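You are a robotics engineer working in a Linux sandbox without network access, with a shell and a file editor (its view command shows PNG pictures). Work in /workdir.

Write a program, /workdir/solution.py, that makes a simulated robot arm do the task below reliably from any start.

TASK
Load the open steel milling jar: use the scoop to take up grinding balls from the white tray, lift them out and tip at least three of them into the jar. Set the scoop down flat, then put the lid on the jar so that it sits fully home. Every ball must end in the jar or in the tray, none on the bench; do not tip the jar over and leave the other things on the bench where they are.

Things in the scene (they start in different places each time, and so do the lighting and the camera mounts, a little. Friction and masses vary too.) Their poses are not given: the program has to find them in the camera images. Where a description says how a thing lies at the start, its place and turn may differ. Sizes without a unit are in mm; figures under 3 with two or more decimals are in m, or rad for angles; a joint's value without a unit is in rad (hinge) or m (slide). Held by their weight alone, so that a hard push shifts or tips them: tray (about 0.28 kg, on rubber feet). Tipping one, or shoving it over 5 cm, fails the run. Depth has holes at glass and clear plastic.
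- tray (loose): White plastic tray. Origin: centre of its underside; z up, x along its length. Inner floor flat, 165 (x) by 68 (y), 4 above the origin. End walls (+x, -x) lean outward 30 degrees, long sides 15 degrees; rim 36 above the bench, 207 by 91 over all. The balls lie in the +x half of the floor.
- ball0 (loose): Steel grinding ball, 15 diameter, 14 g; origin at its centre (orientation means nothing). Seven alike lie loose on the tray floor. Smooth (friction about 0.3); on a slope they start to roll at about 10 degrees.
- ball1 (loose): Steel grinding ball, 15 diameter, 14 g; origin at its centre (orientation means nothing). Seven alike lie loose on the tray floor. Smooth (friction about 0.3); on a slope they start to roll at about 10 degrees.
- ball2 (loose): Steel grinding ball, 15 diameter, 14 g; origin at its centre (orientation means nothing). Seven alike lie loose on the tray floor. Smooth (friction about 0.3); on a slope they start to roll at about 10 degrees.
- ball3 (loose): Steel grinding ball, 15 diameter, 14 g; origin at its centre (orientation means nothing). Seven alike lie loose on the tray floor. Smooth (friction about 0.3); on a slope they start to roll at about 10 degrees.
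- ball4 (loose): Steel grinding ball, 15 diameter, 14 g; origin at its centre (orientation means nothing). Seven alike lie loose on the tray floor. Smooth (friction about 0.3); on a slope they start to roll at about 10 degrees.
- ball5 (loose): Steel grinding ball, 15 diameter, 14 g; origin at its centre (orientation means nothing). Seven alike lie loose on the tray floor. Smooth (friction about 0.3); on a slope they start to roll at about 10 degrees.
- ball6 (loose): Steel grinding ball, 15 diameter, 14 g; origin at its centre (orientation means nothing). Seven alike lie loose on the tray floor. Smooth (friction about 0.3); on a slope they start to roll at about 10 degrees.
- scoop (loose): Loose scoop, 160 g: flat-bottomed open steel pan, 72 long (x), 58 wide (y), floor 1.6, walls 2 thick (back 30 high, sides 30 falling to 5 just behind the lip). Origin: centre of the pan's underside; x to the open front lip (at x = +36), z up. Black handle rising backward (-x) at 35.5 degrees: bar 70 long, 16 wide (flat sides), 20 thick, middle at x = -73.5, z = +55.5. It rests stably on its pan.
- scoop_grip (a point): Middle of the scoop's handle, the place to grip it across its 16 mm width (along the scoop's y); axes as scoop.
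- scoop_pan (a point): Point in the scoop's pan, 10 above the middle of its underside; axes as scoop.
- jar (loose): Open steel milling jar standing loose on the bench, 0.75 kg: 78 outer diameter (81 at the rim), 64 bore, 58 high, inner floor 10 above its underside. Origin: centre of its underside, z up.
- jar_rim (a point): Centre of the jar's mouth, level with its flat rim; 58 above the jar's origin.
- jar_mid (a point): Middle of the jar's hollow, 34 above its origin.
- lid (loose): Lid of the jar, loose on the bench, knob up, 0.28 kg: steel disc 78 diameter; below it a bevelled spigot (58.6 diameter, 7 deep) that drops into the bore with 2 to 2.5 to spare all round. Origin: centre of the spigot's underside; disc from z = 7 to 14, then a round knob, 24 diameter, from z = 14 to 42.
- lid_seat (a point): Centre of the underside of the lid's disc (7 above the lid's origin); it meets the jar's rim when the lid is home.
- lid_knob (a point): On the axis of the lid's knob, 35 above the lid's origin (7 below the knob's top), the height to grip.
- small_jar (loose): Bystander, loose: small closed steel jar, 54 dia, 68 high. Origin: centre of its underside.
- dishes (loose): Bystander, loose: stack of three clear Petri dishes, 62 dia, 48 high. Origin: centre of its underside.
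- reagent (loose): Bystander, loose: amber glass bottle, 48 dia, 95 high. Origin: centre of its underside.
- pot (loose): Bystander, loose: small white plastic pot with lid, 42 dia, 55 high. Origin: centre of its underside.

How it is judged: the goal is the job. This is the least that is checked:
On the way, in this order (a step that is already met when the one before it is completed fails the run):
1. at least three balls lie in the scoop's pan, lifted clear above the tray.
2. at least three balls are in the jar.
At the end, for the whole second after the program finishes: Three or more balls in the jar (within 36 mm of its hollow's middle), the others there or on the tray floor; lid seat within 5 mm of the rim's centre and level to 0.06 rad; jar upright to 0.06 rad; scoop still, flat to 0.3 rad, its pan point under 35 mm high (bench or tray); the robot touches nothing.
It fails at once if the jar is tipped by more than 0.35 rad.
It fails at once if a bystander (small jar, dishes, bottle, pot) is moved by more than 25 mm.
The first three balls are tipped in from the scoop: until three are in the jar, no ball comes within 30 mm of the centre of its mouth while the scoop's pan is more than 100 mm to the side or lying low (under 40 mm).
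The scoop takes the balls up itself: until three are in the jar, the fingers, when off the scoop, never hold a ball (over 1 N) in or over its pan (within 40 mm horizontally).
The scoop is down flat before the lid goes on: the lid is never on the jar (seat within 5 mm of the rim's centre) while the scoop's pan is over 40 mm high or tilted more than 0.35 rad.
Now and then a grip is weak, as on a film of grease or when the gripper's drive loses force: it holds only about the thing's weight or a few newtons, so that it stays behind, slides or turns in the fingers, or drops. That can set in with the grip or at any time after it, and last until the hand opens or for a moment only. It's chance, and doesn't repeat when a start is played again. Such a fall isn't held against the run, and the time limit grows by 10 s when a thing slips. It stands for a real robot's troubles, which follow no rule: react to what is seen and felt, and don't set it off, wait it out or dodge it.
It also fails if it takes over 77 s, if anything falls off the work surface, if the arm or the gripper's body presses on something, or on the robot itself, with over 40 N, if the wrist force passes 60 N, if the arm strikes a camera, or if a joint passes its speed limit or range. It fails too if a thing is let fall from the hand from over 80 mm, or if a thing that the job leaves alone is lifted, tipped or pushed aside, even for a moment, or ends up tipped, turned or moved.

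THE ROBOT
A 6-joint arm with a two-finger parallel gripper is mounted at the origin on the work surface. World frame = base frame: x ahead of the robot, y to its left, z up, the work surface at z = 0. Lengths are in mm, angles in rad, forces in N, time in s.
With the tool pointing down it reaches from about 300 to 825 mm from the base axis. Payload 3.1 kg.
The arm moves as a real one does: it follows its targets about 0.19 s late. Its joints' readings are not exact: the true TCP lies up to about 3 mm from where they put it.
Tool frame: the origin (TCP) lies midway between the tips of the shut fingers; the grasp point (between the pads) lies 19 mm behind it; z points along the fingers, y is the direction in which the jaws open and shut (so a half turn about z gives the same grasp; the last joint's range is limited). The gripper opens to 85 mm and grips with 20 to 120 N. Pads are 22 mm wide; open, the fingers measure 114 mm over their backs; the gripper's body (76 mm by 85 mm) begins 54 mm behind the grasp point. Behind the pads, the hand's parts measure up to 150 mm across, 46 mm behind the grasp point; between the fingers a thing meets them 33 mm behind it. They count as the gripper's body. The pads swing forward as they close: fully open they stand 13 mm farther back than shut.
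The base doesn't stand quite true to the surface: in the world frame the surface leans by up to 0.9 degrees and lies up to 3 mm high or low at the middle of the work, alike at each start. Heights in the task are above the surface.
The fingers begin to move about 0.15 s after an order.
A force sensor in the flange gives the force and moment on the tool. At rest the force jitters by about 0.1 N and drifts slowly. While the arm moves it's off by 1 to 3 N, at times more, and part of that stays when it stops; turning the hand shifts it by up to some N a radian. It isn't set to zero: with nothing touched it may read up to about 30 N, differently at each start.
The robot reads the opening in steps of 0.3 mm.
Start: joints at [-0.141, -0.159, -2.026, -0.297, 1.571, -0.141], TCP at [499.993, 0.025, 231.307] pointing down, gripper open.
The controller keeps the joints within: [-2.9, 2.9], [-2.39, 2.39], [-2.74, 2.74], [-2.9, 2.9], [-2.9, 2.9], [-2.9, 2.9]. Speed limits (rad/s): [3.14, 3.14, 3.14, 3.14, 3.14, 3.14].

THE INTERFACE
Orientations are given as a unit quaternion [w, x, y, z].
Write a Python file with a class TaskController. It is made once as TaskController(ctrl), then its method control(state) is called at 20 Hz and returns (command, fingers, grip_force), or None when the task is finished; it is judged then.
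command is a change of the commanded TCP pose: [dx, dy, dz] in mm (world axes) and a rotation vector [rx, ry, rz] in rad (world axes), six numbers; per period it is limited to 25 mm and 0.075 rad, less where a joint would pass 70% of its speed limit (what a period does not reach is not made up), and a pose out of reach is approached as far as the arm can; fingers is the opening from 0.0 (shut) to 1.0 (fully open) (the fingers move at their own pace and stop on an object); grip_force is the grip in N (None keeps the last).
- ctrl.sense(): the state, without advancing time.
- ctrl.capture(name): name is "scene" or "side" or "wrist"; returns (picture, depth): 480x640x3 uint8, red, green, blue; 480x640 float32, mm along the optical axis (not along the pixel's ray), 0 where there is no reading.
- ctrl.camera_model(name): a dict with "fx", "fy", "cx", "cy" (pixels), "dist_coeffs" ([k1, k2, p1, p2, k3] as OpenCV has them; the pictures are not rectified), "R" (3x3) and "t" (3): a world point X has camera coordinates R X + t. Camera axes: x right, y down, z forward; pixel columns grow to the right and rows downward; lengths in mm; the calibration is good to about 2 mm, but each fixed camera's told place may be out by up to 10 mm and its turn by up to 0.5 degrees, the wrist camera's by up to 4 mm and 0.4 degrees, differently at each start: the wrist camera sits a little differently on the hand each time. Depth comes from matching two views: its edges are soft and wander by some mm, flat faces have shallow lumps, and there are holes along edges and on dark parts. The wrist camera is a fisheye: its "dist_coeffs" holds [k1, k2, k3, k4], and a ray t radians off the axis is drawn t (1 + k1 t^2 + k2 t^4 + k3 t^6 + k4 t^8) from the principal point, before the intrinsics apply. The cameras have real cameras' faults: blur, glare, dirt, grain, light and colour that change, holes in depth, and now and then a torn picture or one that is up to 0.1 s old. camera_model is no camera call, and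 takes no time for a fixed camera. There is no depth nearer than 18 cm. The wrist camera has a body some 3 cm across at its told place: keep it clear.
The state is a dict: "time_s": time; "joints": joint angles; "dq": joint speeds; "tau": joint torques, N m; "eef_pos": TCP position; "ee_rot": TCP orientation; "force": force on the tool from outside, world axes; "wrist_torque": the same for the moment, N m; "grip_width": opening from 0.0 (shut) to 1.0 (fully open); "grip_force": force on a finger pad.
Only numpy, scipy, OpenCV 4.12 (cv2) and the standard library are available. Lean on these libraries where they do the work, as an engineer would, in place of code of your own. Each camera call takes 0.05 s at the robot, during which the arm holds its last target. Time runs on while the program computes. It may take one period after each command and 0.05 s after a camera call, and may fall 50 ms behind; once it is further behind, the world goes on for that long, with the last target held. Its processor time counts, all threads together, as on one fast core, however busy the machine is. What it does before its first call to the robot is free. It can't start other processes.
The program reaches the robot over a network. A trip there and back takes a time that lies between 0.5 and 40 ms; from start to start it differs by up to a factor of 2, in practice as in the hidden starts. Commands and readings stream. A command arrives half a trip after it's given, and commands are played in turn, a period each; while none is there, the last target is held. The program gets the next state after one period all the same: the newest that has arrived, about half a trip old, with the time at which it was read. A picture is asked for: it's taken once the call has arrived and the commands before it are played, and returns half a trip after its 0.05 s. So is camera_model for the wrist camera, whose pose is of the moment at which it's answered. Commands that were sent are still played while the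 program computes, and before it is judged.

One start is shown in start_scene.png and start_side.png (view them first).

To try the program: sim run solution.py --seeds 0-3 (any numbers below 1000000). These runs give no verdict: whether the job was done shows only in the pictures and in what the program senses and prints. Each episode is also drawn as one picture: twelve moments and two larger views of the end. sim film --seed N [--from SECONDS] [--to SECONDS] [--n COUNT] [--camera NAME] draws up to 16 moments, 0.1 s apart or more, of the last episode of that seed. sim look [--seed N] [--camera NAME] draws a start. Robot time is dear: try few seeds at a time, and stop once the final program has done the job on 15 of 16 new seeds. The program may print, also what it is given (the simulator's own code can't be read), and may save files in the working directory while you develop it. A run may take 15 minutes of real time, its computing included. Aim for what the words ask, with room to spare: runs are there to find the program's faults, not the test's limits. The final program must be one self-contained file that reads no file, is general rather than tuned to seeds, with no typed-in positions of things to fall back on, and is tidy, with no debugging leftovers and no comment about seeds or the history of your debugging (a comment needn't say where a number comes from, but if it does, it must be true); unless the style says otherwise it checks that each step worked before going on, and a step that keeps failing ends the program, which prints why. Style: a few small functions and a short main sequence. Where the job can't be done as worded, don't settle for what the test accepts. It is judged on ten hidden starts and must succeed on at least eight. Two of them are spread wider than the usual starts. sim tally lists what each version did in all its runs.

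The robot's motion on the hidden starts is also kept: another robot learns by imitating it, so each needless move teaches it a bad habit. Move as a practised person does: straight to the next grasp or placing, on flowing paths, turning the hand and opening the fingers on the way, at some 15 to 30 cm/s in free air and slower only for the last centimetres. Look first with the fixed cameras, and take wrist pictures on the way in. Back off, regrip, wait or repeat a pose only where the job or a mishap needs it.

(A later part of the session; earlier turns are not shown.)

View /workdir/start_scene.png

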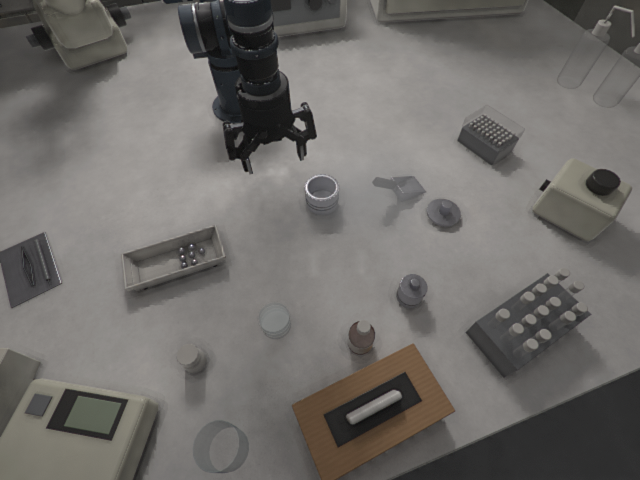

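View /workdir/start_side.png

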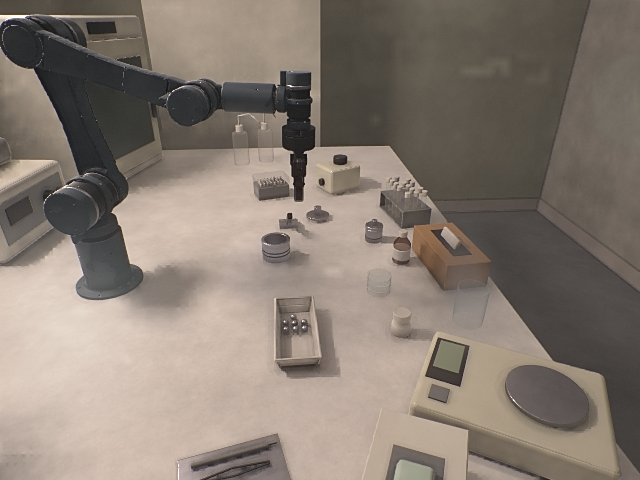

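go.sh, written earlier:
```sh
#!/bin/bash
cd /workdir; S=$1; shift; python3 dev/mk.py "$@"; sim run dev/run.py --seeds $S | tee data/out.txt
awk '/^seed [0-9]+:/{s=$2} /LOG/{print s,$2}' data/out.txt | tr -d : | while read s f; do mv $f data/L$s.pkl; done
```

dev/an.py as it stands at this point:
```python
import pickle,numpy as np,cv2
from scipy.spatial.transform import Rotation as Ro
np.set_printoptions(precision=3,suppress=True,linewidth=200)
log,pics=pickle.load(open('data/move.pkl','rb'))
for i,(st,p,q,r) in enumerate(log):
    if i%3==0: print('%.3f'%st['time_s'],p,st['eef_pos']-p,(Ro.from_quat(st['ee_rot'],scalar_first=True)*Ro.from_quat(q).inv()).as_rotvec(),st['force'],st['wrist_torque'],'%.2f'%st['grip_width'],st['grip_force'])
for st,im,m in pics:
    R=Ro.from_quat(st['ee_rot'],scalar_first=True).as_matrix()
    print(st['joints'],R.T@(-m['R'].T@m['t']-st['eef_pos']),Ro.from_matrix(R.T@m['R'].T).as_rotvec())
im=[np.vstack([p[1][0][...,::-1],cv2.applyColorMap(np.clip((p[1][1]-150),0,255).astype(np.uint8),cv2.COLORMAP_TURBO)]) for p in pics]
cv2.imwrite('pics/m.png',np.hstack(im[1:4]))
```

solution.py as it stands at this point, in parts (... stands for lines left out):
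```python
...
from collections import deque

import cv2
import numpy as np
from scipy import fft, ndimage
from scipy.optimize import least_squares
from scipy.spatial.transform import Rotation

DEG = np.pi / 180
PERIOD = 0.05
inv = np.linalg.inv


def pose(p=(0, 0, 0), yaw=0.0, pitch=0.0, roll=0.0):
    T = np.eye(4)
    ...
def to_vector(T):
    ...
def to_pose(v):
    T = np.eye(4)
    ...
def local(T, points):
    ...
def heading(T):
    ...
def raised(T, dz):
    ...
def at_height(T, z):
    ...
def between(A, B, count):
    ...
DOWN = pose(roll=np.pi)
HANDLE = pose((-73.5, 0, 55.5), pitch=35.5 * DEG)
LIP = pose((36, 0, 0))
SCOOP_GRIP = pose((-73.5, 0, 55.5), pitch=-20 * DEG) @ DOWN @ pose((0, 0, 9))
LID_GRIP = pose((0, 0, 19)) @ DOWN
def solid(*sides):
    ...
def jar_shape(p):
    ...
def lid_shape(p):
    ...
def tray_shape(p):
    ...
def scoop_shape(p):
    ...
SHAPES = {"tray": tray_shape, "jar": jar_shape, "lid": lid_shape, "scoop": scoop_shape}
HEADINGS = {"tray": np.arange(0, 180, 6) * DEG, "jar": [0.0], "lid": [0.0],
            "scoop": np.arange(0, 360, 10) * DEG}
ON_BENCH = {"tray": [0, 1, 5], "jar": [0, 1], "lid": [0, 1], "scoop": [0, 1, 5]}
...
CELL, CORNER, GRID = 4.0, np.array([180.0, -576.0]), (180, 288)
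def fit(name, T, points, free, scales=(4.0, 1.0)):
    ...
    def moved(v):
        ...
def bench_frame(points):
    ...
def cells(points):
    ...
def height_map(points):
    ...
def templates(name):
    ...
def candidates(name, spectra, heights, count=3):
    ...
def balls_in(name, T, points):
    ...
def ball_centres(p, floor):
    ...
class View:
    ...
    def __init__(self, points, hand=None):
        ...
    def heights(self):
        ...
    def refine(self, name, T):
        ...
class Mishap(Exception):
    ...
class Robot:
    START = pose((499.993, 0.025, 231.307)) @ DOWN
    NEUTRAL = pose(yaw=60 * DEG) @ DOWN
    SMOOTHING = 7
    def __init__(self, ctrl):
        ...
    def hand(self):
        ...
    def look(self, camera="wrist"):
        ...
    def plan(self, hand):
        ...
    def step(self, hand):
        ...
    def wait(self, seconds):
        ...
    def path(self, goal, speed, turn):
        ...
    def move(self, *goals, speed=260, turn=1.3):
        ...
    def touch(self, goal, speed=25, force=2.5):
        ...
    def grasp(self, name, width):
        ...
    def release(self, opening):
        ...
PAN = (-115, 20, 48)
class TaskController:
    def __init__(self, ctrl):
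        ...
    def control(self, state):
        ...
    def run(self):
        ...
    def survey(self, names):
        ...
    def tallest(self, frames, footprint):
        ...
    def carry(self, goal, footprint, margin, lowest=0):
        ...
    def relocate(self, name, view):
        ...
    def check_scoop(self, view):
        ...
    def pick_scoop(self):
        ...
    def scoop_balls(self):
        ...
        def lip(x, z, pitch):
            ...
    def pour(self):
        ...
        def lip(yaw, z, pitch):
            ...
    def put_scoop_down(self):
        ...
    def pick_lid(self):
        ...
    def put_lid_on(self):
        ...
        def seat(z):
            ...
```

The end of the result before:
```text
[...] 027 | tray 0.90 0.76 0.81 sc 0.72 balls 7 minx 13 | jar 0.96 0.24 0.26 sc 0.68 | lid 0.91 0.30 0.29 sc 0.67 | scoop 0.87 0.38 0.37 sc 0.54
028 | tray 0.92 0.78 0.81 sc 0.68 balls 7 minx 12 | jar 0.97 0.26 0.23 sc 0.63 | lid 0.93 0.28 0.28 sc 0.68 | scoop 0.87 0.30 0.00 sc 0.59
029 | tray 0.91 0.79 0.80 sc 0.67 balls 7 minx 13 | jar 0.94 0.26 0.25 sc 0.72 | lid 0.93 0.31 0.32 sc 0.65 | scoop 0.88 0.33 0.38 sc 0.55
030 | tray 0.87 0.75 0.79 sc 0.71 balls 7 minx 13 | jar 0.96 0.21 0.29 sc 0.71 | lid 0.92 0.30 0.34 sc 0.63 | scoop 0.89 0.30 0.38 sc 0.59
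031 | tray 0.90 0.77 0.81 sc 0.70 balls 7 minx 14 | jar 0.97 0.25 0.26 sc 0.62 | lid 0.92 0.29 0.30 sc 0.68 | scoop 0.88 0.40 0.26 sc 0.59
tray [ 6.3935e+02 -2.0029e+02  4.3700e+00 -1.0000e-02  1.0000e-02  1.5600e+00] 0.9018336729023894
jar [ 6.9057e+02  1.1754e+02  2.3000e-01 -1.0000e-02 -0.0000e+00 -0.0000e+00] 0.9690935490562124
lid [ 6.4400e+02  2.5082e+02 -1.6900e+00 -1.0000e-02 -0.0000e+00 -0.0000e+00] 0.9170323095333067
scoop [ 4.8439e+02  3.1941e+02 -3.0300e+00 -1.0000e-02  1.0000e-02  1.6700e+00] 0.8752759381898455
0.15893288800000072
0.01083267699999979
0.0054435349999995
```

```bash
cd /workdir; sed -i 's/^DEG = np.pi/np.set_printoptions(precision=3, suppress=True)\nDEG = np.pi/' solution.py; dev/go.sh 3
```

```text
seed 3: ran (22.72 s, 0.15 s of it while the program computed)
  peaks (forces smoothed over 0.04 s; joint_speed as a share of its limit): {'wrist_N': 9.67, 'joint_speed': 0.35}
  printed:
    tray [ 558.16 -124.63    4.83   -0.      0.      1.61] 0.9068004916018025
    jar [554.19 156.33   3.46  -0.    -0.    -0.  ] 0.975609756097561
    lid [647.74 244.3    3.15  -0.    -0.    -0.  ] 0.9161966156325544
    scoop [461.87 323.85   2.53  -0.     0.     1.32] 0.8838383838383839
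    scoop [ 0.8  0.9 -0.6] 1.0 0.92
    in hand [ 1.093 -1.775  2.001 -0.     0.003 -0.   ] 0.96 0
    in hand [ 0.488  0.292  1.213 -0.     0.016 -0.   ] 0.99 1
    tray [-2.1 -2.7 -0.6] 0.2 0.91
    floor -0.37910428068714497
    in hand [ 7.768  6.641  1.178 -0.    -0.013 -0.   ] 0.64 9
    in hand [ 8.282  0.097  0.596 -0.     0.036 -0.   ] 0.81 4
    jar [-0.5 -1.6 -1.5] -0.0 0.96
    in hand [ 5.728  0.448 -0.147 -0.     0.031 -0.   ] 0.92 0
    in jar 6
    lid [-0.3  0.9 -1. ] 0.0 0.98
    lid in hand [-0.42   0.    20.08  -3.14   0.    -0.002]
    jar [0.4 3.3 0.9] -0.0 0.98
    lid True [ 0.29  -1.481  0.003]
    [ 1.172 -0.277  0.12  -0.005  0.001  0.   ] 0.9800472001716369 [554.954 158.904  51.059]
    LOG /workdir/data/r10012.pkl
seed 3 drawn, picture: /workdir/pics/film_34_3.png
1 run
```

View /workdir/pics/film_34_3.png

```bash
cd /workdir; cat > dev/show.py <<'E'
import sys,pickle,numpy as np,cv2
sys.path.insert(0,'.')
from solution import *
np.set_printoptions(precision=2,suppress=True,linewidth=220)
log,pics,at=pickle.load(open('data/L%s.pkl'%sys.argv[1],'rb'))
W=[p for p in pics if p[1]=='wrist']
ims=[]
for st,n,(im,dep),m in W:
    d=cv2.applyColorMap(np.clip((dep-170)*1.6,0,255).astype(np.uint8),cv2.COLORMAP_TURBO); d[dep==0]=0
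    a=np.vstack([im[60:320,190:450,::-1],d[60:320,190:450]]).copy(); cv2.putText(a,'%.1f'%st['time_s'],(5,20),0,.6,(0,0,255),2); ims.append(cv2.resize(a,None,fx=1.2,fy=1.2))
while len(ims)%6: ims.append(ims[0]*0)
cv2.imwrite('pics/m.png',np.vstack([np.hstack(ims[i:i+6]) for i in range(0,len(ims),6)]))
if len(sys.argv)>2:
  a,b=float(sys.argv[2]),float(sys.argv[3]); k=int(sys.argv[4]) if len(sys.argv)>4 else 1
  for st,T,tool,names,r in log[::k]:
    if a<=st['time_s']<=b:
        H=pose(st['eef_pos']); H[:3,:3]=Rotation.from_quat(st['ee_rot'],scalar_first=True).as_matrix()
        print('%.2f'%st['time_s'],'/'.join(names[1:3]),(T@tool)[:3,3].round(1),((H@tool)[:3,3]-(T@tool)[:3,3]).round(1),st['force'].round(1),H[:3,:3].T@st['wrist_torque'],'%.1f %.0f'%(st['grip_width']*85,st['grip_force']))
E
python3 dev/show.py 3 1.5 23 2
```

View /workdir/pics/m.png

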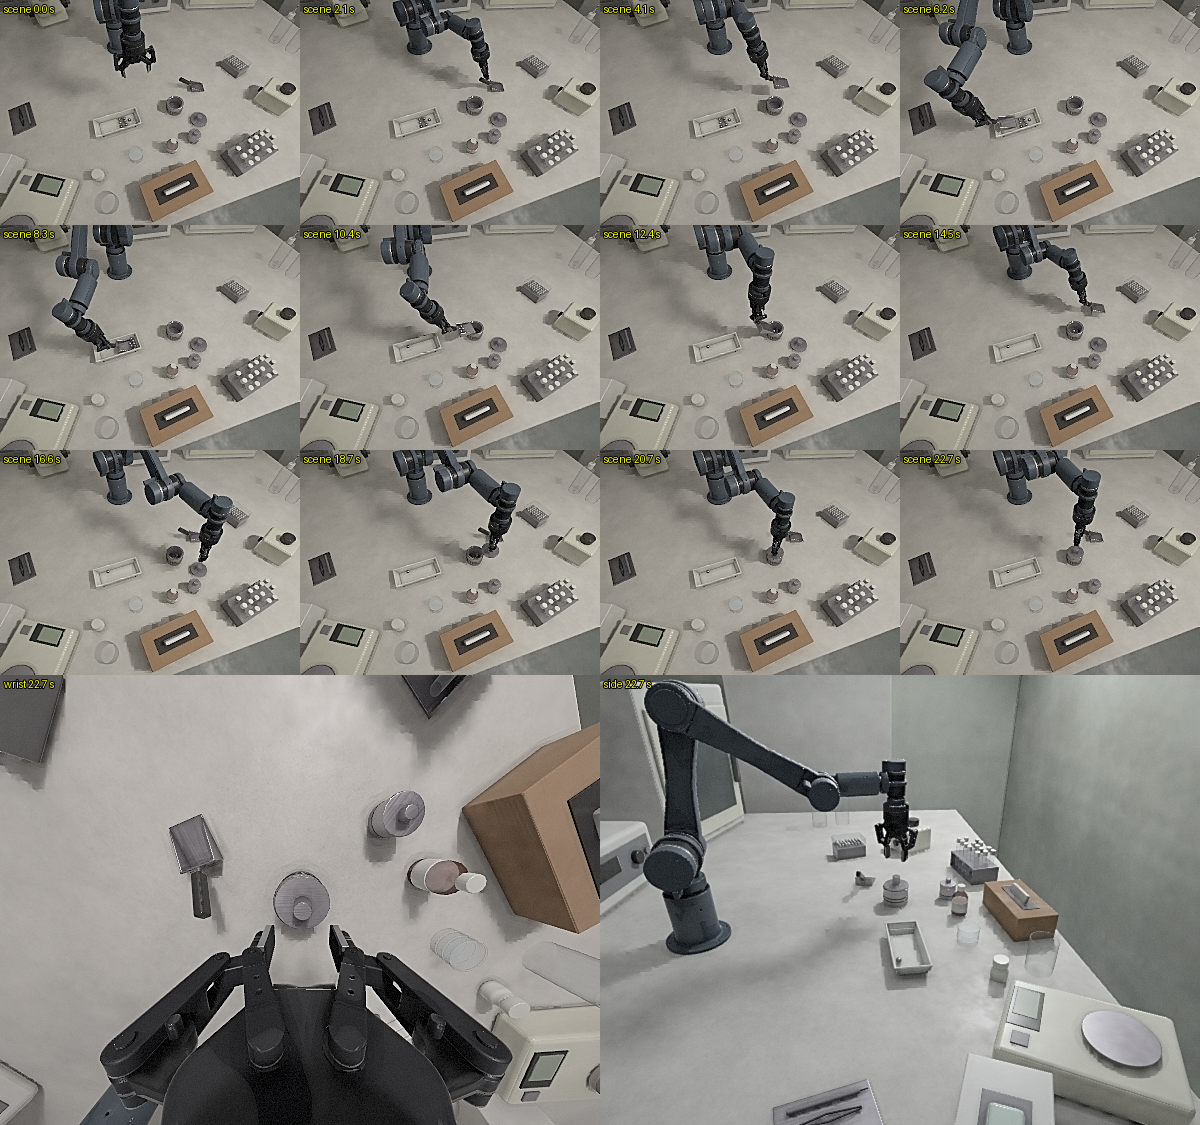

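```text
1.55 pick_scoop/move [444.7 254.2 126.5] [  8.3 -33.6  25.6] [ 2.1 -0.7  0.4] [-0.02 -0.16  0.02] 42.4 0
1.65 pick_scoop/move [444.3 255.9 113.9] [  4.3 -17.7  28.5] [1.2 0.3 0.9] [-0.01 -0.18  0.01] 42.4 0
1.75 pick_scoop/move [444.3 255.9 100.9] [ 0.6 -5.2 30.5] [1.3 1.  1.4] [ 0.08 -0.12  0.02] 42.4 0
1.85 pick_scoop/move [444.4 255.9  88.2] [ 0.  -1.4 31.1] [ 1.8 -0.4  0.9] [-0.   -0.2   0.02] 42.4 0
2.01 pick_scoop/move [444.6 256.   76.8] [-1.   0.7 24.9] [1.6 0.4 0.5] [-0.   -0.21  0.02] 42.4 0
2.11 pick_scoop/move [445.  256.1  66.7] [-1.1  1.  25.7] [1. 0. 1.] [ 0.   -0.22  0.01] 42.4 0
2.21 pick_scoop/grasp [445.6 256.3  58.5] [-1.5  0.9 23.5] [1.5 0.2 0.4] [-0.01 -0.22  0.01] 42.4 0
2.31 pick_scoop/grasp [446.  256.5  53. ] [-1.6  0.9 19. ] [ 1.9 -0.2  0.2] [-0.   -0.22  0.02] 42.4 0
2.41 pick_scoop/grasp [446.3 256.6  50. ] [-1.6  1.  13.5] [ 1.7 -0.5  1.1] [-0.01 -0.22  0.02] 42.4 0
2.51 pick_scoop/grasp [446.3 256.6  49.4] [-1.9  1.4  7.3] [ 1.5 -0.2  0.3] [-0.01 -0.22  0.01] 42.4 0
2.61 pick_scoop/grasp [446.3 256.6  49.4] [-2.4  1.6  2.6] [1.8 0.3 0.3] [-0.01 -0.22  0.01] 42.4 0
2.71 pick_scoop/grasp [446.3 256.6  49.4] [-2.5  1.6  0.4] [1.2 0.1 0.2] [ 0.01 -0.21  0.02] 36.5 0
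2.81 pick_scoop/grasp [446.3 256.6  49.4] [-2.2  1.  -0.5] [ 1.7 -0.2  0.5] [-0.01 -0.22  0.01] 21.9 0
2.96 scoop_balls/carry [471.3 360.9   8.9] [-2.   0.4 -5.9] [ 1.2 -0.   2.2] [ 0.06 -0.1  -0.03] 14.8 60
3.06 scoop_balls/carry [471.3 360.9  21.3] [ -1.4   0.1 -18.2] [ 1.8  0.4 -0.5] [-0.03 -0.28  0.01] 14.8 60
3.16 scoop_balls/carry [471.3 360.9  40.8] [ -2.2  -1.1 -35.2] [ 1.3 -0.1 -2.9] [ 0.01 -0.51  0.02] 14.8 60
3.26 scoop_balls/carry [471.3 360.9  65.5] [ -1.   -1.8 -48.8] [ 2.  -0.1 -2.3] [-0.02 -0.47  0.02] 14.8 60
3.36 scoop_balls/carry [472.2 355.5  85. ] [ -0.7   2.6 -51. ] [ 1.8 -0.9 -2.6] [-0.02 -0.47  0.02] 14.8 60
3.46 scoop_balls/carry [474.5 342.9  97.4] [ -1.6  14.4 -41.8] [ 1.3  0.5 -1.5] [-0.02 -0.41  0.02] 14.8 60
3.56 scoop_balls/carry [478.  323.2 102.7] [ -5.7  31.6 -28. ] [ 1.2  1.1 -1.1] [-0.04 -0.44  0.02] 14.8 60
3.66 scoop_balls/carry [482.4 298.1 102.7] [ -8.2  45.8 -14.2] [ 1.5  0.6 -0.8] [ 0.02 -0.36  0.01] 14.8 60
3.76 scoop_balls/carry [486.9 273.  102.7] [-9.6 53.3 -6.9] [ 1.6  0.9 -0.8] [ 0.   -0.37  0.01] 14.8 60
3.86 scoop_balls/carry [491.4 247.9 102.7] [-10.3  56.2  -4.5] [ 1.2  0.9 -1.8] [ 0.   -0.41  0.02] 14.8 60
3.96 scoop_balls/carry [495.8 222.8 102.7] [-10.5  57.3  -3.6] [ 1.6  0.3 -0.9] [ 0.   -0.41  0.01] 14.8 60
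4.06 scoop_balls/carry [500.3 197.7 102.7] [-10.6  58.1  -3. ] [ 1.8 -0.6 -0.6] [-0.   -0.41  0.01] 14.8 60
4.16 scoop_balls/carry [504.8 172.6 102.7] [-10.6  59.1  -2.5] [ 2.5  0.6 -1.3] [-0.01 -0.36  0.02] 14.8 60
4.26 scoop_balls/carry [509.2 147.5 102.7] [-10.4  59.1  -1.5] [ 2.   0.2 -1.8] [ 0.   -0.42  0.01] 14.8 60
4.36 scoop_balls/carry [513.7 122.4 102.7] [-9.5 59.1  0.6] [ 1.8 -1.  -1.1] [-0.01 -0.4   0.01] 14.8 60
4.46 scoop_balls/carry [518.1  97.3 102.7] [-9.5 59.2  0.7] [ 0.8 -0.  -1.1] [ 0.01 -0.4   0.01] 14.8 60
4.56 scoop_balls/carry [522.6  72.2 102.7] [-9.5 59.2  0.8] [ 1.3  0.6 -1.8] [ 0.   -0.39  0.01] 14.8 60
4.66 scoop_balls/carry [527.1  47.1 102.7] [-9.4 59.2  0.8] [ 1.7  0.2 -1.2] [ 0.   -0.38  0.01] 14.8 60
4.76 scoop_balls/carry [531.5  22.  102.7] [-9.4 59.2  0.8] [ 1.   0.6 -2. ] [ 0.01 -0.37  0.01] 14.8 60
4.86 scoop_balls/carry [536.   -3.1 102.7] [-9.4 59.3  0.8] [ 1.5  0.6 -2.1] [ 0.01 -0.37  0.01] 14.8 60
4.96 scoop_balls/carry [540.5 -28.2 102.7] [-9.3 59.3  0.7] [ 1.3  0.4 -1.9] [ 0.   -0.36  0.01] 14.8 60
5.06 scoop_balls/carry [544.9 -53.3 102.7] [-9.3 59.3  0.7] [ 1.9 -0.1 -1.3] [-0.01 -0.36  0.01] 14.8 60
5.16 scoop_balls/carry [549.4 -78.4 102.7] [-9.3 59.3  0.7] [ 1.7 -0.2 -1.8] [ 0.   -0.35  0.01] 14.8 60
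5.26 scoop_balls/move [ 553.5 -101.7  101.8] [-8.9 57.5  1.5] [ 2.  -0.8 -1.5] [-0.   -0.34  0.01] 14.8 60
5.36 scoop_balls/move [ 556.4 -117.8   97.6] [-7.3 48.6  5.6] [ 2.   0.1 -1. ] [-0.01 -0.34  0.01] 14.8 60
5.46 scoop_balls/move [ 558.  -126.8   90.1] [-5.  33.6 12.1] [ 1.8  0.1 -0.8] [-0.04 -0.33  0.02] 14.8 60
5.56 scoop_balls/move [ 558.3 -128.5   79.2] [-3.3 13.5 19.2] [ 1.7 -2.8 -1. ] [ 0.02 -0.54  0.01] 14.8 60
5.66 scoop_balls/move [ 558.3 -128.5   67.4] [-2.9  5.4 23.4] [ 1.4  0.  -0.9] [-0.01 -0.3   0.01] 14.8 60
5.76 scoop_balls/move [ 558.  -129.3   54.8] [-1.3  1.  25.4] [ 1.4 -0.1 -1.5] [ 0.02 -0.33  0.01] 14.8 60
5.91 scoop_balls/move [ 557.8 -129.5   44.7] [ 2.2 -1.6 23.6] [ 0.6  0.1 -1.6] [-0.   -0.3   0.01] 14.8 60
6.01 scoop_balls/move [ 557.5 -129.8   35.9] [ 1.8 -1.2 22.5] [ 0.8 -0.2 -1.4] [ 0.   -0.33  0.01] 14.8 60
6.11 scoop_balls/move [ 557.1 -130.2   28.5] [ 1.4 -0.3 19.8] [ 1.4 -0.2 -0.9] [ 0.   -0.33  0.01] 14.8 60
6.21 scoop_balls/touch [ 556.7 -130.7   21.7] [ 1.2  0.5 17.4] [ 1.2 -0.8 -1.1] [-0.01 -0.32  0.02] 14.8 60
6.31 scoop_balls/touch [ 556.5 -131.    16.3] [ 1.   1.1 14.7] [ 1.3  0.3 -1.2] [-0.02 -0.3   0.01] 14.8 60
6.41 scoop_balls/touch [ 556.3 -131.2   12.3] [ 0.6  0.9 11.7] [ 1.8  0.3 -1.4] [-0.01 -0.31  0.01] 14.8 60
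6.51 scoop_balls/touch [ 556.3 -131.3    9.6] [0.1 0.3 8.5] [ 1.3 -0.2 -0.9] [-0.01 -0.32  0.01] 14.8 60
6.61 scoop_balls/touch [ 556.3 -131.3    7.3] [0.  0.2 6.6] [ 1.7  0.2 -0.9] [-0.01 -0.32  0.02] 14.8 60
6.71 scoop_balls/touch [ 556.3 -131.3    5. ] [0.  0.  5.8] [ 1.3  0.  -1.3] [-0.01 -0.32  0.02] 14.8 60
6.81 scoop_balls/touch [ 556.3 -131.4    2.8] [ 0.2 -0.   5.5] [ 0.7 -0.4  1.2] [ 0.1  -0.04 -0.03] 14.8 60
6.91 scoop_balls/move [ 556.2 -129.5    7.9] [ 1.7 -1.9 -0.4] [-0.2 -1.3  6.5] [ 0.47  0.54 -0.1 ] 14.8 61
7.01 scoop_balls/move [ 556.  -125.2    7.9] [ 2.8 -5.  -0.1] [ 0.5 -1.1  5. ] [ 0.28  0.35 -0.04] 14.8 61
7.11 scoop_balls/move [ 555.7 -118.4    7.8] [  2.7 -11.6  -0.3] [ 1.9 -2.2  6.9] [-0.07  0.42  0.07] 14.8 61
7.21 scoop_balls/move [ 555.3 -109.8    7.7] [  2.5 -18.4  -0.5] [ 2.  -3.1  9. ] [-0.02  0.5   0.04] 14.8 61
7.31 scoop_balls/move [ 554.9 -101.2    7.6] [  2.2 -20.9  -0.6] [ 1.3 -3.4  8.6] [-0.04  0.59  0.03] 14.8 61
7.41 scoop_balls/move [554.5 -92.6   7.5] [  1.9 -21.8  -0.6] [ 1.5 -2.8  9.1] [-0.02  0.65  0.01] 14.8 61
7.51 scoop_balls/move [554.1 -83.9   7.4] [  2.  -22.3  -0.5] [ 2.  -3.3  8.9] [-0.03  0.58  0.02] 14.8 61
7.61 scoop_balls/move [553.8 -75.3   7.3] [  2.  -22.3  -0.5] [ 1.3 -3.   9.6] [-0.04  0.64  0.01] 14.8 61
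7.71 scoop_balls/move [553.4 -67.6   7.2] [  2.  -21.4  -0.5] [ 1.5 -3.   9.4] [-0.03  0.65  0.01] 14.8 61
7.81 scoop_balls/move [553.1 -61.2   7.1] [  2.  -19.3  -0.5] [ 1.3 -3.7  9.3] [-0.04  0.66  0.01] 14.8 61
7.91 scoop_balls/move [552.9 -56.    7.1] [  1.9 -16.6  -0.5] [ 1.3 -3.1  9.3] [-0.04  0.66  0.01] 14.8 61
8.01 scoop_balls/move [552.7 -51.8   7. ] [  1.8 -14.2  -0.5] [ 1.4 -3.   9.3] [-0.04  0.65  0.02] 14.8 61
8.11 scoop_balls/move [552.5 -48.    7.7] [  1.8 -12.7  -1.2] [ 1.5 -3.6  9.5] [-0.04  0.59  0.01] 14.8 61
8.21 scoop_balls/move [552.4 -44.7   9.5] [  2.2 -11.3  -2.8] [ 0.7 -3.   6.9] [0.1  0.5  0.01] 14.8 61
8.31 scoop_balls/move [552.3 -42.2  12.2] [ 1.8 -9.8 -5. ] [ 2.1 -3.1  4.6] [-0.21 -0.04  0.06] 14.8 61
8.41 scoop_balls/move [552.2 -40.1  15.8] [-1.1 -4.2 -7.9] [ 1.3 -1.8  6.7] [-0.13  0.07 -0.03] 14.8 61
8.51 scoop_balls/move [552.1 -38.1  19.4] [-1.3 -4.4 -8.9] [ 2.  -2.4  3.5] [-0.14 -0.51 -0.02] 14.8 61
8.61 scoop_balls/move [552.  -36.4  24.8] [ -1.1  -4.5 -10.9] [ 1.7 -2.   4.8] [-0.07 -0.25 -0.02] 14.8 61
8.71 scoop_balls/move [551.9 -35.   32.5] [ -1.3  -3.7 -15.1] [ 1.9 -2.2  4.6] [-0.16 -0.29 -0.02] 14.8 61
8.81 scoop_balls/move [551.9 -33.9  42.6] [ -2.9  -2.8 -21.6] [ 1.8 -2.4 -1.2] [-0.06 -0.97  0.02] 14.8 60
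8.91 scoop_balls/move [551.8 -33.   54.4] [ -4.3  -1.1 -27.6] [ 0.7 -0.5 -2.7] [ 0.07 -0.84 -0.  ] 14.8 60
9.06 pour/carry [545.2 -25.8  70.7] [ -5.3   0.9 -30.8] [ 1.9  1.6 -2.3] [ 0.01 -0.76 -0.01] 14.8 63
9.16 pour/carry [545.4 -19.8  82.3] [ -4.5  -4.6 -32.3] [ 1.2 -0.5 -3. ] [ 0.   -0.89  0.01] 14.8 63
9.26 pour/carry [546.2  -6.7  90.6] [ -3.4 -17.4 -27.3] [ 1.2 -0.4 -2.1] [-0.04 -0.84  0.02] 14.8 63
9.36 pour/carry [547.3  13.6  94.8] [ -3.4 -34.8 -19. ] [ 0.5 -1.7 -1.8] [ 0.03 -0.94  0.01] 14.8 63
9.46 pour/carry [548.8  39.4  94.8] [ -0.5 -50.5  -6.6] [ 2.1 -2.5 -0.4] [-0.12 -0.87  0.03] 14.8 63
9.56 pour/carry [550.3  65.2  94.8] [ -1.8 -56.5  -1.4] [ 1.3 -1.8 -1.4] [ 0.02 -0.86  0.02] 14.8 63
9.66 pour/carry [551.8  91.   94.8] [ -2.2 -58.9   0.2] [ 1.2 -0.9 -1.4] [-0.01 -0.84  0.02] 14.8 63
9.76 pour/move [553.2 115.   94.5] [ -2.1 -57.9   1.2] [ 1.5 -0.5 -1.2] [ 0.   -0.84  0.01] 14.8 63
9.86 pour/move [554.1 131.6  92.9] [ -1.6 -49.1   2.9] [ 1.4 -0.7 -2. ] [-0.02 -0.81  0.01] 14.8 63
9.96 pour/move [554.6 140.9  90.1] [ -1.1 -35.1   5.2] [ 1.1 -0.8 -2.7] [-0.01 -0.83  0.01] 14.8 63
10.06 pour/move [554.7 142.8  86. ] [ -0.4 -16.6   8.8] [ 1.4  0.2 -2.6] [-0.03 -0.79  0.02] 14.8 63
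10.16 pour/wait [554.7 142.8  82.6] [-1.1 -1.5  9.7] [ 1.7  2.2 -2.3] [-0.04 -0.49  0.02] 14.8 63
10.26 pour/move [561.1 143.6  77.8] [-0.6  2.7  8.8] [ 1.5 -1.7 -2. ] [-0.   -0.79  0.01] 14.8 63
10.41 pour/move [560.2 143.4  75.4] [0.5 4.8 7. ] [ 1.2 -0.3 -2.6] [-0.02 -0.67  0.01] 14.8 63
10.51 pour/move [558.7 142.9  72.8] [1.9 3.1 6.5] [ 1.  -0.3 -1.9] [-0.02 -0.64  0.01] 14.8 63
10.61 pour/move [556.7 142.3  69.3] [3.5 1.6 7.2] [ 1.6 -0.4 -2.5] [-0.03 -0.61  0.02] 14.8 63
10.71 pour/move [555.1 141.8  66.7] [ 4.2 -0.9  6.7] [ 1.9 -0.4 -2.6] [-0.02 -0.57  0.01] 14.8 63
10.81 pour/move [554.3 141.5  65.3] [ 3.8 -3.2  5. ] [ 1.4 -0.7 -2.6] [ 0.01 -0.59  0.01] 14.8 63
10.91 pour/move [554.1 141.5  65. ] [ 2.3 -2.5  3. ] [ 1.3 -0.3 -2.1] [ 0.   -0.46  0.01] 14.8 63
11.01 pour/move [554.1 141.5  65. ] [ 1.4 -2.8  1.4] [ 2.  -0.3 -2.7] [-0.01 -0.44  0.01] 14.8 63
11.11 pour/move [554.1 141.5  65. ] [ 1.  -3.   0.7] [ 1.4 -0.4 -2.6] [ 0.   -0.42  0.02] 14.8 63
11.21 pour/move [554.1 141.5  65. ] [ 0.7 -2.9  0.3] [ 1.7 -0.4 -2.2] [-0.01 -0.4   0.01] 14.8 63
11.31 pour/move [554.1 141.4  65. ] [-0.1 -1.8 -0.4] [ 1.6 -0.2 -2.2] [-0.01 -0.23  0.02] 14.8 63
11.41 pour/move [554.1 141.4  65. ] [-1.3 -0.9 -1.4] [ 1.5 -0.  -2. ] [-0.02 -0.26  0.01] 14.8 64
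11.51 pour/move [554.1 141.4  65. ] [-2.3 -0.2 -2.5] [ 1.2 -0.2 -2.1] [ 0.01 -0.17  0.01] 14.8 64
11.61 pour/move [554.1 141.4  65. ] [-1.1  0.  -1.7] [ 1.5 -0.1 -2. ] [-0.01 -0.14  0.02] 14.8 64
11.71 pour/move [554.1 141.4  65. ] [-0.1  0.1 -0.5] [ 1.2 -0.  -1.5] [-0.01 -0.11  0.01] 14.8 64
11.81 pour/wait [554.1 141.4  65. ] [-0.2  0.2 -0.5] [ 0.8 -0.3 -2.5] [-0.   -0.1   0.01] 14.8 64
11.91 pour/wait [554.1 141.4  65. ] [-0.1  0.3 -0.3] [ 1.9 -0.2 -2.2] [-0.01 -0.04  0.01] 14.8 64
12.01 pour/wait [554.1 141.4  65. ] [-0.1  0.3 -0.2] [ 1.4 -0.2 -2.2] [-0.   -0.01  0.01] 14.8 64
12.11 pour/wait [554.1 141.4  65. ] [-0.   0.3 -0.1] [ 1.6 -0.2 -1.7] [-0.01  0.    0.01] 14.8 64
12.21 pour/wait [554.1 141.4  65. ] [-0.   0.2 -0. ] [ 1.2 -0.  -1.7] [-0.01  0.02  0.02] 14.8 64
12.31 pour/wait [554.1 141.4  65. ] [-0.   0.  -0.1] [ 1.6 -0.4 -2. ] [-0.01  0.    0.01] 14.8 64
12.41 pour/wait [554.1 141.4  65. ] [-0.  -0.1 -0.1] [ 1.6 -0.7 -1.9] [-0.01  0.01  0.01] 14.8 64
12.57 put_scoop_down/carry [553.9 138.9  70.9] [ 0.  -0.1 -5.3] [ 1.4 -0.4 -1.9] [-0.02  0.01  0.01] 14.8 64
12.67 put_scoop_down/carry [553.2 140.5  81.5] [  0.2  -1.8 -15.3] [ 1.3 -0.4 -2.5] [-0.01  0.01  0.02] 14.8 64
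12.77 put_scoop_down/carry [550.1 148.8  92.1] [  3.2 -10.  -21.2] [ 1.3 -0.5 -2.3] [-0.01  0.    0.  ] 14.8 64
12.87 put_scoop_down/carry [544.5 163.8 100.8] [  8.6 -23.4 -21.1] [ 1.6 -0.6 -2.2] [-0.04 -0.03  0.01] 14.8 64
12.97 put_scoop_down/carry [536.3 185.3 102.6] [ 14.4 -36.9 -12.7] [ 2.1 -0.9 -2.6] [ 0.03 -0.08  0.01] 14.8 64
13.07 put_scoop_down/carry [527.6 208.4 102.6] [ 22.4 -46.3  -0.2] [ 2.4 -1.   0.3] [-0.09 -0.11  0.02] 14.8 64
13.17 put_scoop_down/carry [518.9 231.6 102.6] [ 22.  -50.5   2.1] [ 1.1 -0.4 -1.8] [ 0.05 -0.12  0.  ] 14.8 64
13.27 put_scoop_down/carry [510.1 254.7 102.6] [ 22.4 -52.1   2.9] [ 0.8 -0.8 -2.1] [ 0.   -0.15  0.01] 14.8 64
13.37 put_scoop_down/carry [501.4 277.9 102.6] [ 22.8 -52.6   3.4] [ 2.2 -0.9 -0.4] [ 0.01 -0.2   0.02] 14.8 64
13.47 put_scoop_down/carry [492.7 301.  102.6] [ 23.  -52.8   3.5] [ 2.5 -0.4 -1.3] [ 0.01 -0.24  0.01] 14.8 64
13.57 put_scoop_down/carry [483.9 324.2 102.6] [ 23.3 -52.8   3.5] [ 0.9 -0.6 -2.9] [ 0.01 -0.3   0.02] 14.8 64
13.67 put_scoop_down/move [477.1 342.3  99.4] [ 21.8 -47.7   6.6] [ 1.5 -0.7 -1.4] [ 0.01 -0.35  0.02] 14.8 64
13.77 put_scoop_down/move [472.7 353.8  91.9] [ 17.9 -36.9  13.7] [ 1.  -0.6 -1. ] [ 0.04 -0.37  0.01] 14.8 64
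13.87 put_scoop_down/move [470.8 358.7  80.1] [ 13.2 -22.2  25.7] [ 1.3 -0.5 -0.5] [-0.   -0.37  0.01] 14.8 64
13.97 put_scoop_down/move [470.8 358.7  65. ] [ 5.2 -5.4 34.3] [ 0.1  2.4 -1.6] [ 0.2 -0.3 -0. ] 14.8 64
14.07 put_scoop_down/move [470.8 358.7  50. ] [ 3.3  0.4 38.8] [ 0.3  0.1 -0.9] [ 0.01 -0.47  0.01] 14.8 64
14.17 put_scoop_down/move [470.8 358.7  36.7] [ 2.1  3.6 38.8] [ 1.4  0.3 -1. ] [ 0.01 -0.47  0.01] 14.8 64
14.27 put_scoop_down/move [470.8 358.7  25.8] [ 1.9  4.5 35.4] [ 1.1  0.2 -1.5] [ 0.02 -0.49  0.01] 14.8 64
14.37 put_scoop_down/move [470.8 358.7  17.4] [ 1.8  4.9 30.6] [ 1.9 -0.3 -1.2] [-0.   -0.49  0.01] 14.8 64
14.47 put_scoop_down/touch [470.8 358.7  11.6] [ 1.8  5.  24.9] [ 1.6  0.5 -1.1] [ 0.   -0.49  0.01] 14.8 64
14.57 put_scoop_down/touch [470.8 358.7   7.1] [ 1.8  5.  20.3] [ 1.5 -0.3 -1.4] [ 0.   -0.5   0.01] 14.8 64
14.67 put_scoop_down/touch [470.8 358.7   3.8] [ 1.6  5.1 16.6] [ 2.1  0.3 -1.1] [-0.02 -0.46  0.02] 14.8 64
14.77 put_scoop_down/touch [470.8 358.7   1.5] [-0.1  4.9 11.7] [ 1.2  0.  -1.7] [ 0.01 -0.5   0.01] 14.8 64
14.87 put_scoop_down/touch [470.8 358.7  -0.9] [-0.7  3.7  8.6] [ 1.4 -0.2 -1.2] [-0.01 -0.49  0.01] 14.8 64
14.97 put_scoop_down/touch [470.8 358.7  -3.1] [-0.5  2.3  6.8] [ 1.2  0.4 -1.4] [-0.   -0.49  0.01] 14.8 64
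15.07 put_scoop_down/release [443.  248.8  48.1] [ 0.9  2.3 -0.3] [ 0.3 -2.   7.5] [0.12 0.09 0.02] 14.8 65
15.17 put_scoop_down/release [443.  248.8  48.1] [ 1.3  1.9 -0.4] [1.7 0.3 4.6] [-0.02  0.2  -0.01] 14.8 65
15.27 pick_lid/carry [443.  248.8  52.8] [ 0.3 -0.4 -7.1] [1.2 0.6 0.4] [ 0.03 -0.2   0.01] 28.2 0
15.37 pick_lid/carry [443.  248.8  63.7] [ -0.1  -0.5 -16.7] [2.  0.  0.5] [-0.01 -0.25  0.01] 41.5 0
15.47 pick_lid/carry [444.8 248.8  79.3] [ -2.   -0.5 -27.3] [ 1.9  0.1 -0.7] [-0.02 -0.26  0.02] 42.1 0
15.57 pick_lid/carry [454.  248.6  93.3] [-11.3  -0.4 -31.8] [ 2.  -0.3  0.2] [-0.03 -0.24  0.02] 42.1 0
15.67 pick_lid/carry [470.4 248.2 101.1] [-27.4  -1.1 -29.3] [1.8 0.4 0.1] [ 0.04 -0.27  0.02] 42.1 0
15.77 pick_lid/carry [494.2 247.7 102.7] [-42.2  -1.5 -18.5] [ 1.2 -0.2  0.1] [ 0.02 -0.24  0.02] 42.1 0
15.87 pick_lid/carry [519.8 247.2 102.7] [-53.   -1.7  -9.8] [ 0.5 -0.6 -1. ] [ 0.04 -0.28  0.02] 42.1 0
15.97 pick_lid/carry [545.4 246.6 102.7] [-57.   -1.2  -3. ] [ 1.8 -0.7  0.5] [-0.   -0.17  0.02] 42.1 0
16.07 pick_lid/carry [570.9 246.1 102.7] [-59.   -1.5  -1.3] [ 0.3 -0.1 -0.9] [-0.01 -0.16  0.02] 42.1 0
16.17 pick_lid/carry [596.5 245.5 102.7] [-59.7  -1.6  -0.8] [1.6 0.3 0.2] [-0.02 -0.12  0.01] 42.1 0
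16.27 pick_lid/move [620.3 245.  101.9] [-58.1  -1.8   0.2] [2.  0.4 0.9] [-0.02 -0.09  0.01] 42.1 0
16.37 pick_lid/move [636.7 244.6  97.8] [-49.1  -2.    4.2] [ 1.5 -0.2  0.7] [-0.03 -0.05  0.01] 42.1 0
16.47 pick_lid/move [645.9 244.4  90.5] [-35.3  -2.4  10.7] [2.2 0.2 0. ] [-0.05 -0.01  0.01] 42.1 0
16.57 pick_lid/move [647.7 244.4  79.9] [-19.6  -3.   17.8] [2.9 0.3 0.9] [-0.05  0.03  0.01] 42.1 0
16.67 pick_lid/move [647.7 244.4  68.7] [-8.6 -3.9 22.6] [ 2.1 -0.1  0.9] [-0.03  0.04  0.01] 42.1 0
16.82 pick_lid/move [647.7 244.5  58.2] [-3.2 -6.2 18.9] [ 1.9  0.2 -0.3] [-0.    0.01  0.01] 42.1 0
16.92 pick_lid/move [647.7 244.6  48.3] [-0.4 -6.2 21.4] [2.1 0.5 0.9] [-0.06  0.01  0.01] 42.1 0
17.02 pick_lid/move [647.6 244.8  39.1] [ 0.  -3.1 21.5] [2.4 0.4 0.5] [-0.01  0.03  0.01] 42.1 0
17.12 pick_lid/grasp [647.6 245.   30.8] [ 1.2 -1.3 21.6] [2.6 0.3 0.7] [-0.01  0.03  0.01] 42.1 0
17.22 pick_lid/grasp [647.5 245.2  25. ] [ 2.3 -0.2 19.3] [2.5 0.5 0.6] [-0.    0.03  0.01] 42.1 0
17.32 pick_lid/grasp [647.5 245.3  21.8] [ 1.9  0.2 14. ] [ 2.1  0.1 -0.1] [-0.    0.02  0.01] 42.1 0
17.42 pick_lid/grasp [647.5 245.3  21.1] [0.9 0.2 7.3] [1.9 0.1 0. ] [-0.    0.02  0.01] 42.1 0
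17.52 pick_lid/grasp [647.5 245.3  21.1] [0.5 0.2 3.1] [ 2.3  0.4 -0.5] [-0.01  0.02  0.01] 42.1 0
17.62 pick_lid/grasp [647.5 245.3  21.1] [0.4 0.2 1.4] [2.3 0.4 0.2] [-0.02  0.03  0.01] 36.2 0
17.72 put_lid_on/carry [647.2 244.8   2.9] [ 0.6  0.1 -0.8] [0.1 0.3 5.4] [ 0.3  -0.28  0.02] 21.7 38
17.82 put_lid_on/carry [647.2 244.8  12.2] [ 0.7  0.1 -9.9] [2.1 0.5 2.3] [ 0.01 -0.02  0.01] 21.1 60
17.92 put_lid_on/carry [647.2 244.8  28.9] [  0.6  -0.  -26.6] [4.3 1.3 1.7] [-0.24  0.24 -0.  ] 21.1 60
18.02 put_lid_on/carry [647.2 244.8  53. ] [ -2.9  -1.2 -48.2] [ 1.7 -0.4 -4.7] [ 0.02 -0.01  0.01] 21.1 60
18.12 put_lid_on/carry [645.9 243.5  77.2] [ -2.8  -0.2 -58.1] [ 1.7 -0.2 -2.8] [-0.    0.02  0.02] 21.1 60
18.22 put_lid_on/carry [639.2 237.1  93.9] [  3.1   5.9 -55.1] [ 3.  -0.4 -2.9] [-0.04  0.03  0.02] 21.1 60
18.32 put_lid_on/carry [627.2 225.6 103.1] [ 14.1  17.1 -41.2] [ 2.8  0.7 -1.5] [-0.02  0.02  0.02] 21.1 60
18.42 put_lid_on/carry [609.8 209.  105. ] [ 28.4  32.1 -20.9] [ 2.6  1.  -0.9] [-0.08  0.13  0.01] 21.1 60
18.52 put_lid_on/carry [591.  191.1 105. ] [35.7 43.4 -8.8] [ 4.   0.5 -1. ] [-0.06  0.12  0.01] 21.1 60
18.62 put_lid_on/move [573.6 174.5 104.5] [35.  48.7 -5.1] [ 3.   3.5 -2.9] [0.18 0.33 0.02] 21.1 60
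18.72 put_lid_on/move [561.5 163.  102.1] [30.6 41.2 -0.9] [ 1.9  0.4 -2.5] [-0.01  0.01  0.01] 21.1 60
18.82 put_lid_on/move [554.8 156.7  97.8] [22.1 29.9  3.8] [ 1.8  0.2 -2.3] [ 0.01 -0.01  0.01] 21.1 60
18.92 put_lid_on/wait [553.5 155.5  92.1] [12.  15.5  7.7] [ 2.2 -0.5 -1.7] [-0.   -0.01  0.01] 21.1 60
19.02 put_lid_on/wait [553.4 155.5  87.8] [3.8 7.8 8.3] [ 1.3  0.3 -2.3] [ 0.04 -0.04  0.02] 21.1 60
19.17 put_lid_on/move [553.5 155.7  84.3] [-0.2  2.7  6. ] [ 2.  -0.2 -3.2] [ 0.02 -0.02  0.01] 21.1 60
19.27 put_lid_on/move [553.5 156.1  81.1] [0.2 1.2 8.6] [ 1.7  0.2 -1.8] [-0.    0.02  0.01] 21.1 60
19.37 put_lid_on/move [553.7 156.7  77. ] [ 0.7  0.1 11.4] [ 1.9  0.1 -1.8] [-0.    0.03  0.01] 21.1 60
19.47 put_lid_on/move [553.8 157.4  71.7] [ 0.2 -1.  12.3] [ 2.2  0.3 -2.5] [0.   0.02 0.01] 21.1 60
19.57 put_lid_on/touch [554.  157.9  67. ] [ 0.2 -1.5 12.1] [ 2.4  0.5 -2.1] [0.   0.03 0.01] 21.1 60
19.67 put_lid_on/touch [554.  158.3  63.2] [ 0.1 -1.8 10.6] [ 2.4  0.4 -2.1] [-0.01  0.01  0.01] 21.1 60
19.77 put_lid_on/touch [554.1 158.4  60.1] [ 0.1 -1.5  8.7] [ 2.6 -0.1 -2.1] [-0.01  0.02  0.01] 21.1 60
19.87 put_lid_on/touch [554.1 158.4  57.6] [ 0.1 -1.2  7. ] [ 2.6  0.5 -2. ] [-0.01  0.04  0.01] 21.1 60
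19.97 put_lid_on/touch [554.1 158.4  55.2] [ 0.2 -1.   6.1] [ 1.7  0.7 -1.9] [-0.    0.03  0.01] 21.1 60
20.07 put_lid_on/touch [554.1 158.4  52.7] [ 0.3 -0.9  5.8] [ 2.   0.5 -2.5] [-0.    0.02  0.01] 21.1 60
20.17 put_lid_on/touch [554.1 158.3  50.4] [ 0.3 -0.8  5.5] [ 2.1  0.2 -2.3] [-0.01  0.02  0.01] 21.1 60
20.27 put_lid_on/touch [554.1 158.3  48.8] [ 0.5 -0.7  5. ] [ 2.1 -0.3 -0.7] [-0.04  0.02  0.01] 21.1 60
20.37 put_lid_on/release [554.3 158.8  73.9] [ 1.9 -0.5 -0. ] [-1.9 -0.1 10.1] [ 0.62 -0.48  0.01] 21.1 61
20.47 put_lid_on/release [554.3 158.8  73.9] [ 2.1 -0.4 -0. ] [-1.4 -0.1  9.3] [ 0.54 -0.44  0.01] 21.1 61
20.57 put_lid_on/move [554.3 158.8  78.2] [ 1.2 -0.6 -5.5] [2.  0.  0.2] [-0.    0.    0.01] 34.1 0
20.67 put_lid_on/move [554.3 158.8  88.2] [ -0.4  -0.9 -16.9] [ 1.8 -0.2 -0.7] [-0.    0.01  0.01] 48.6 0
20.77 put_lid_on/move [554.3 158.8 103.9] [ -1.9  -1.1 -29.5] [ 1.8 -0.  -0.7] [-0.02  0.02  0.01] 50.1 0
20.87 put_lid_on/wait [554.3 158.8 122.4] [ -3.4  -1.  -40.2] [ 2.4  0.7 -0.6] [0.   0.02 0.01] 50.1 0
20.97 put_lid_on/wait [554.3 158.8 135.3] [ -2.4  -0.6 -37.9] [ 2.4  0.5 -0.6] [-0.02  0.02  0.01] 50.1 0
21.07 put_lid_on/wait [554.3 158.8 142.4] [ -1.8  -0.4 -28.9] [ 1.9  0.  -0.3] [-0.01  0.02  0.01] 50.1 0
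21.17 put_lid_on/wait [554.3 158.8 143.9] [ -1.5  -0.3 -17. ] [2.5 0.1 0.6] [-0.01  0.02  0.02] 50.1 0
21.27 put_lid_on/wait [554.3 158.8 143.9] [-1.3 -0.3 -8.3] [ 2.   0.5 -0. ] [-0.01  0.02  0.01] 50.1 0
21.37  [554.3 158.8 143.9] [-1.  -0.2 -3.9] [ 2.4  0.3 -0. ] [-0.01  0.02  0.02] 50.1 0
```

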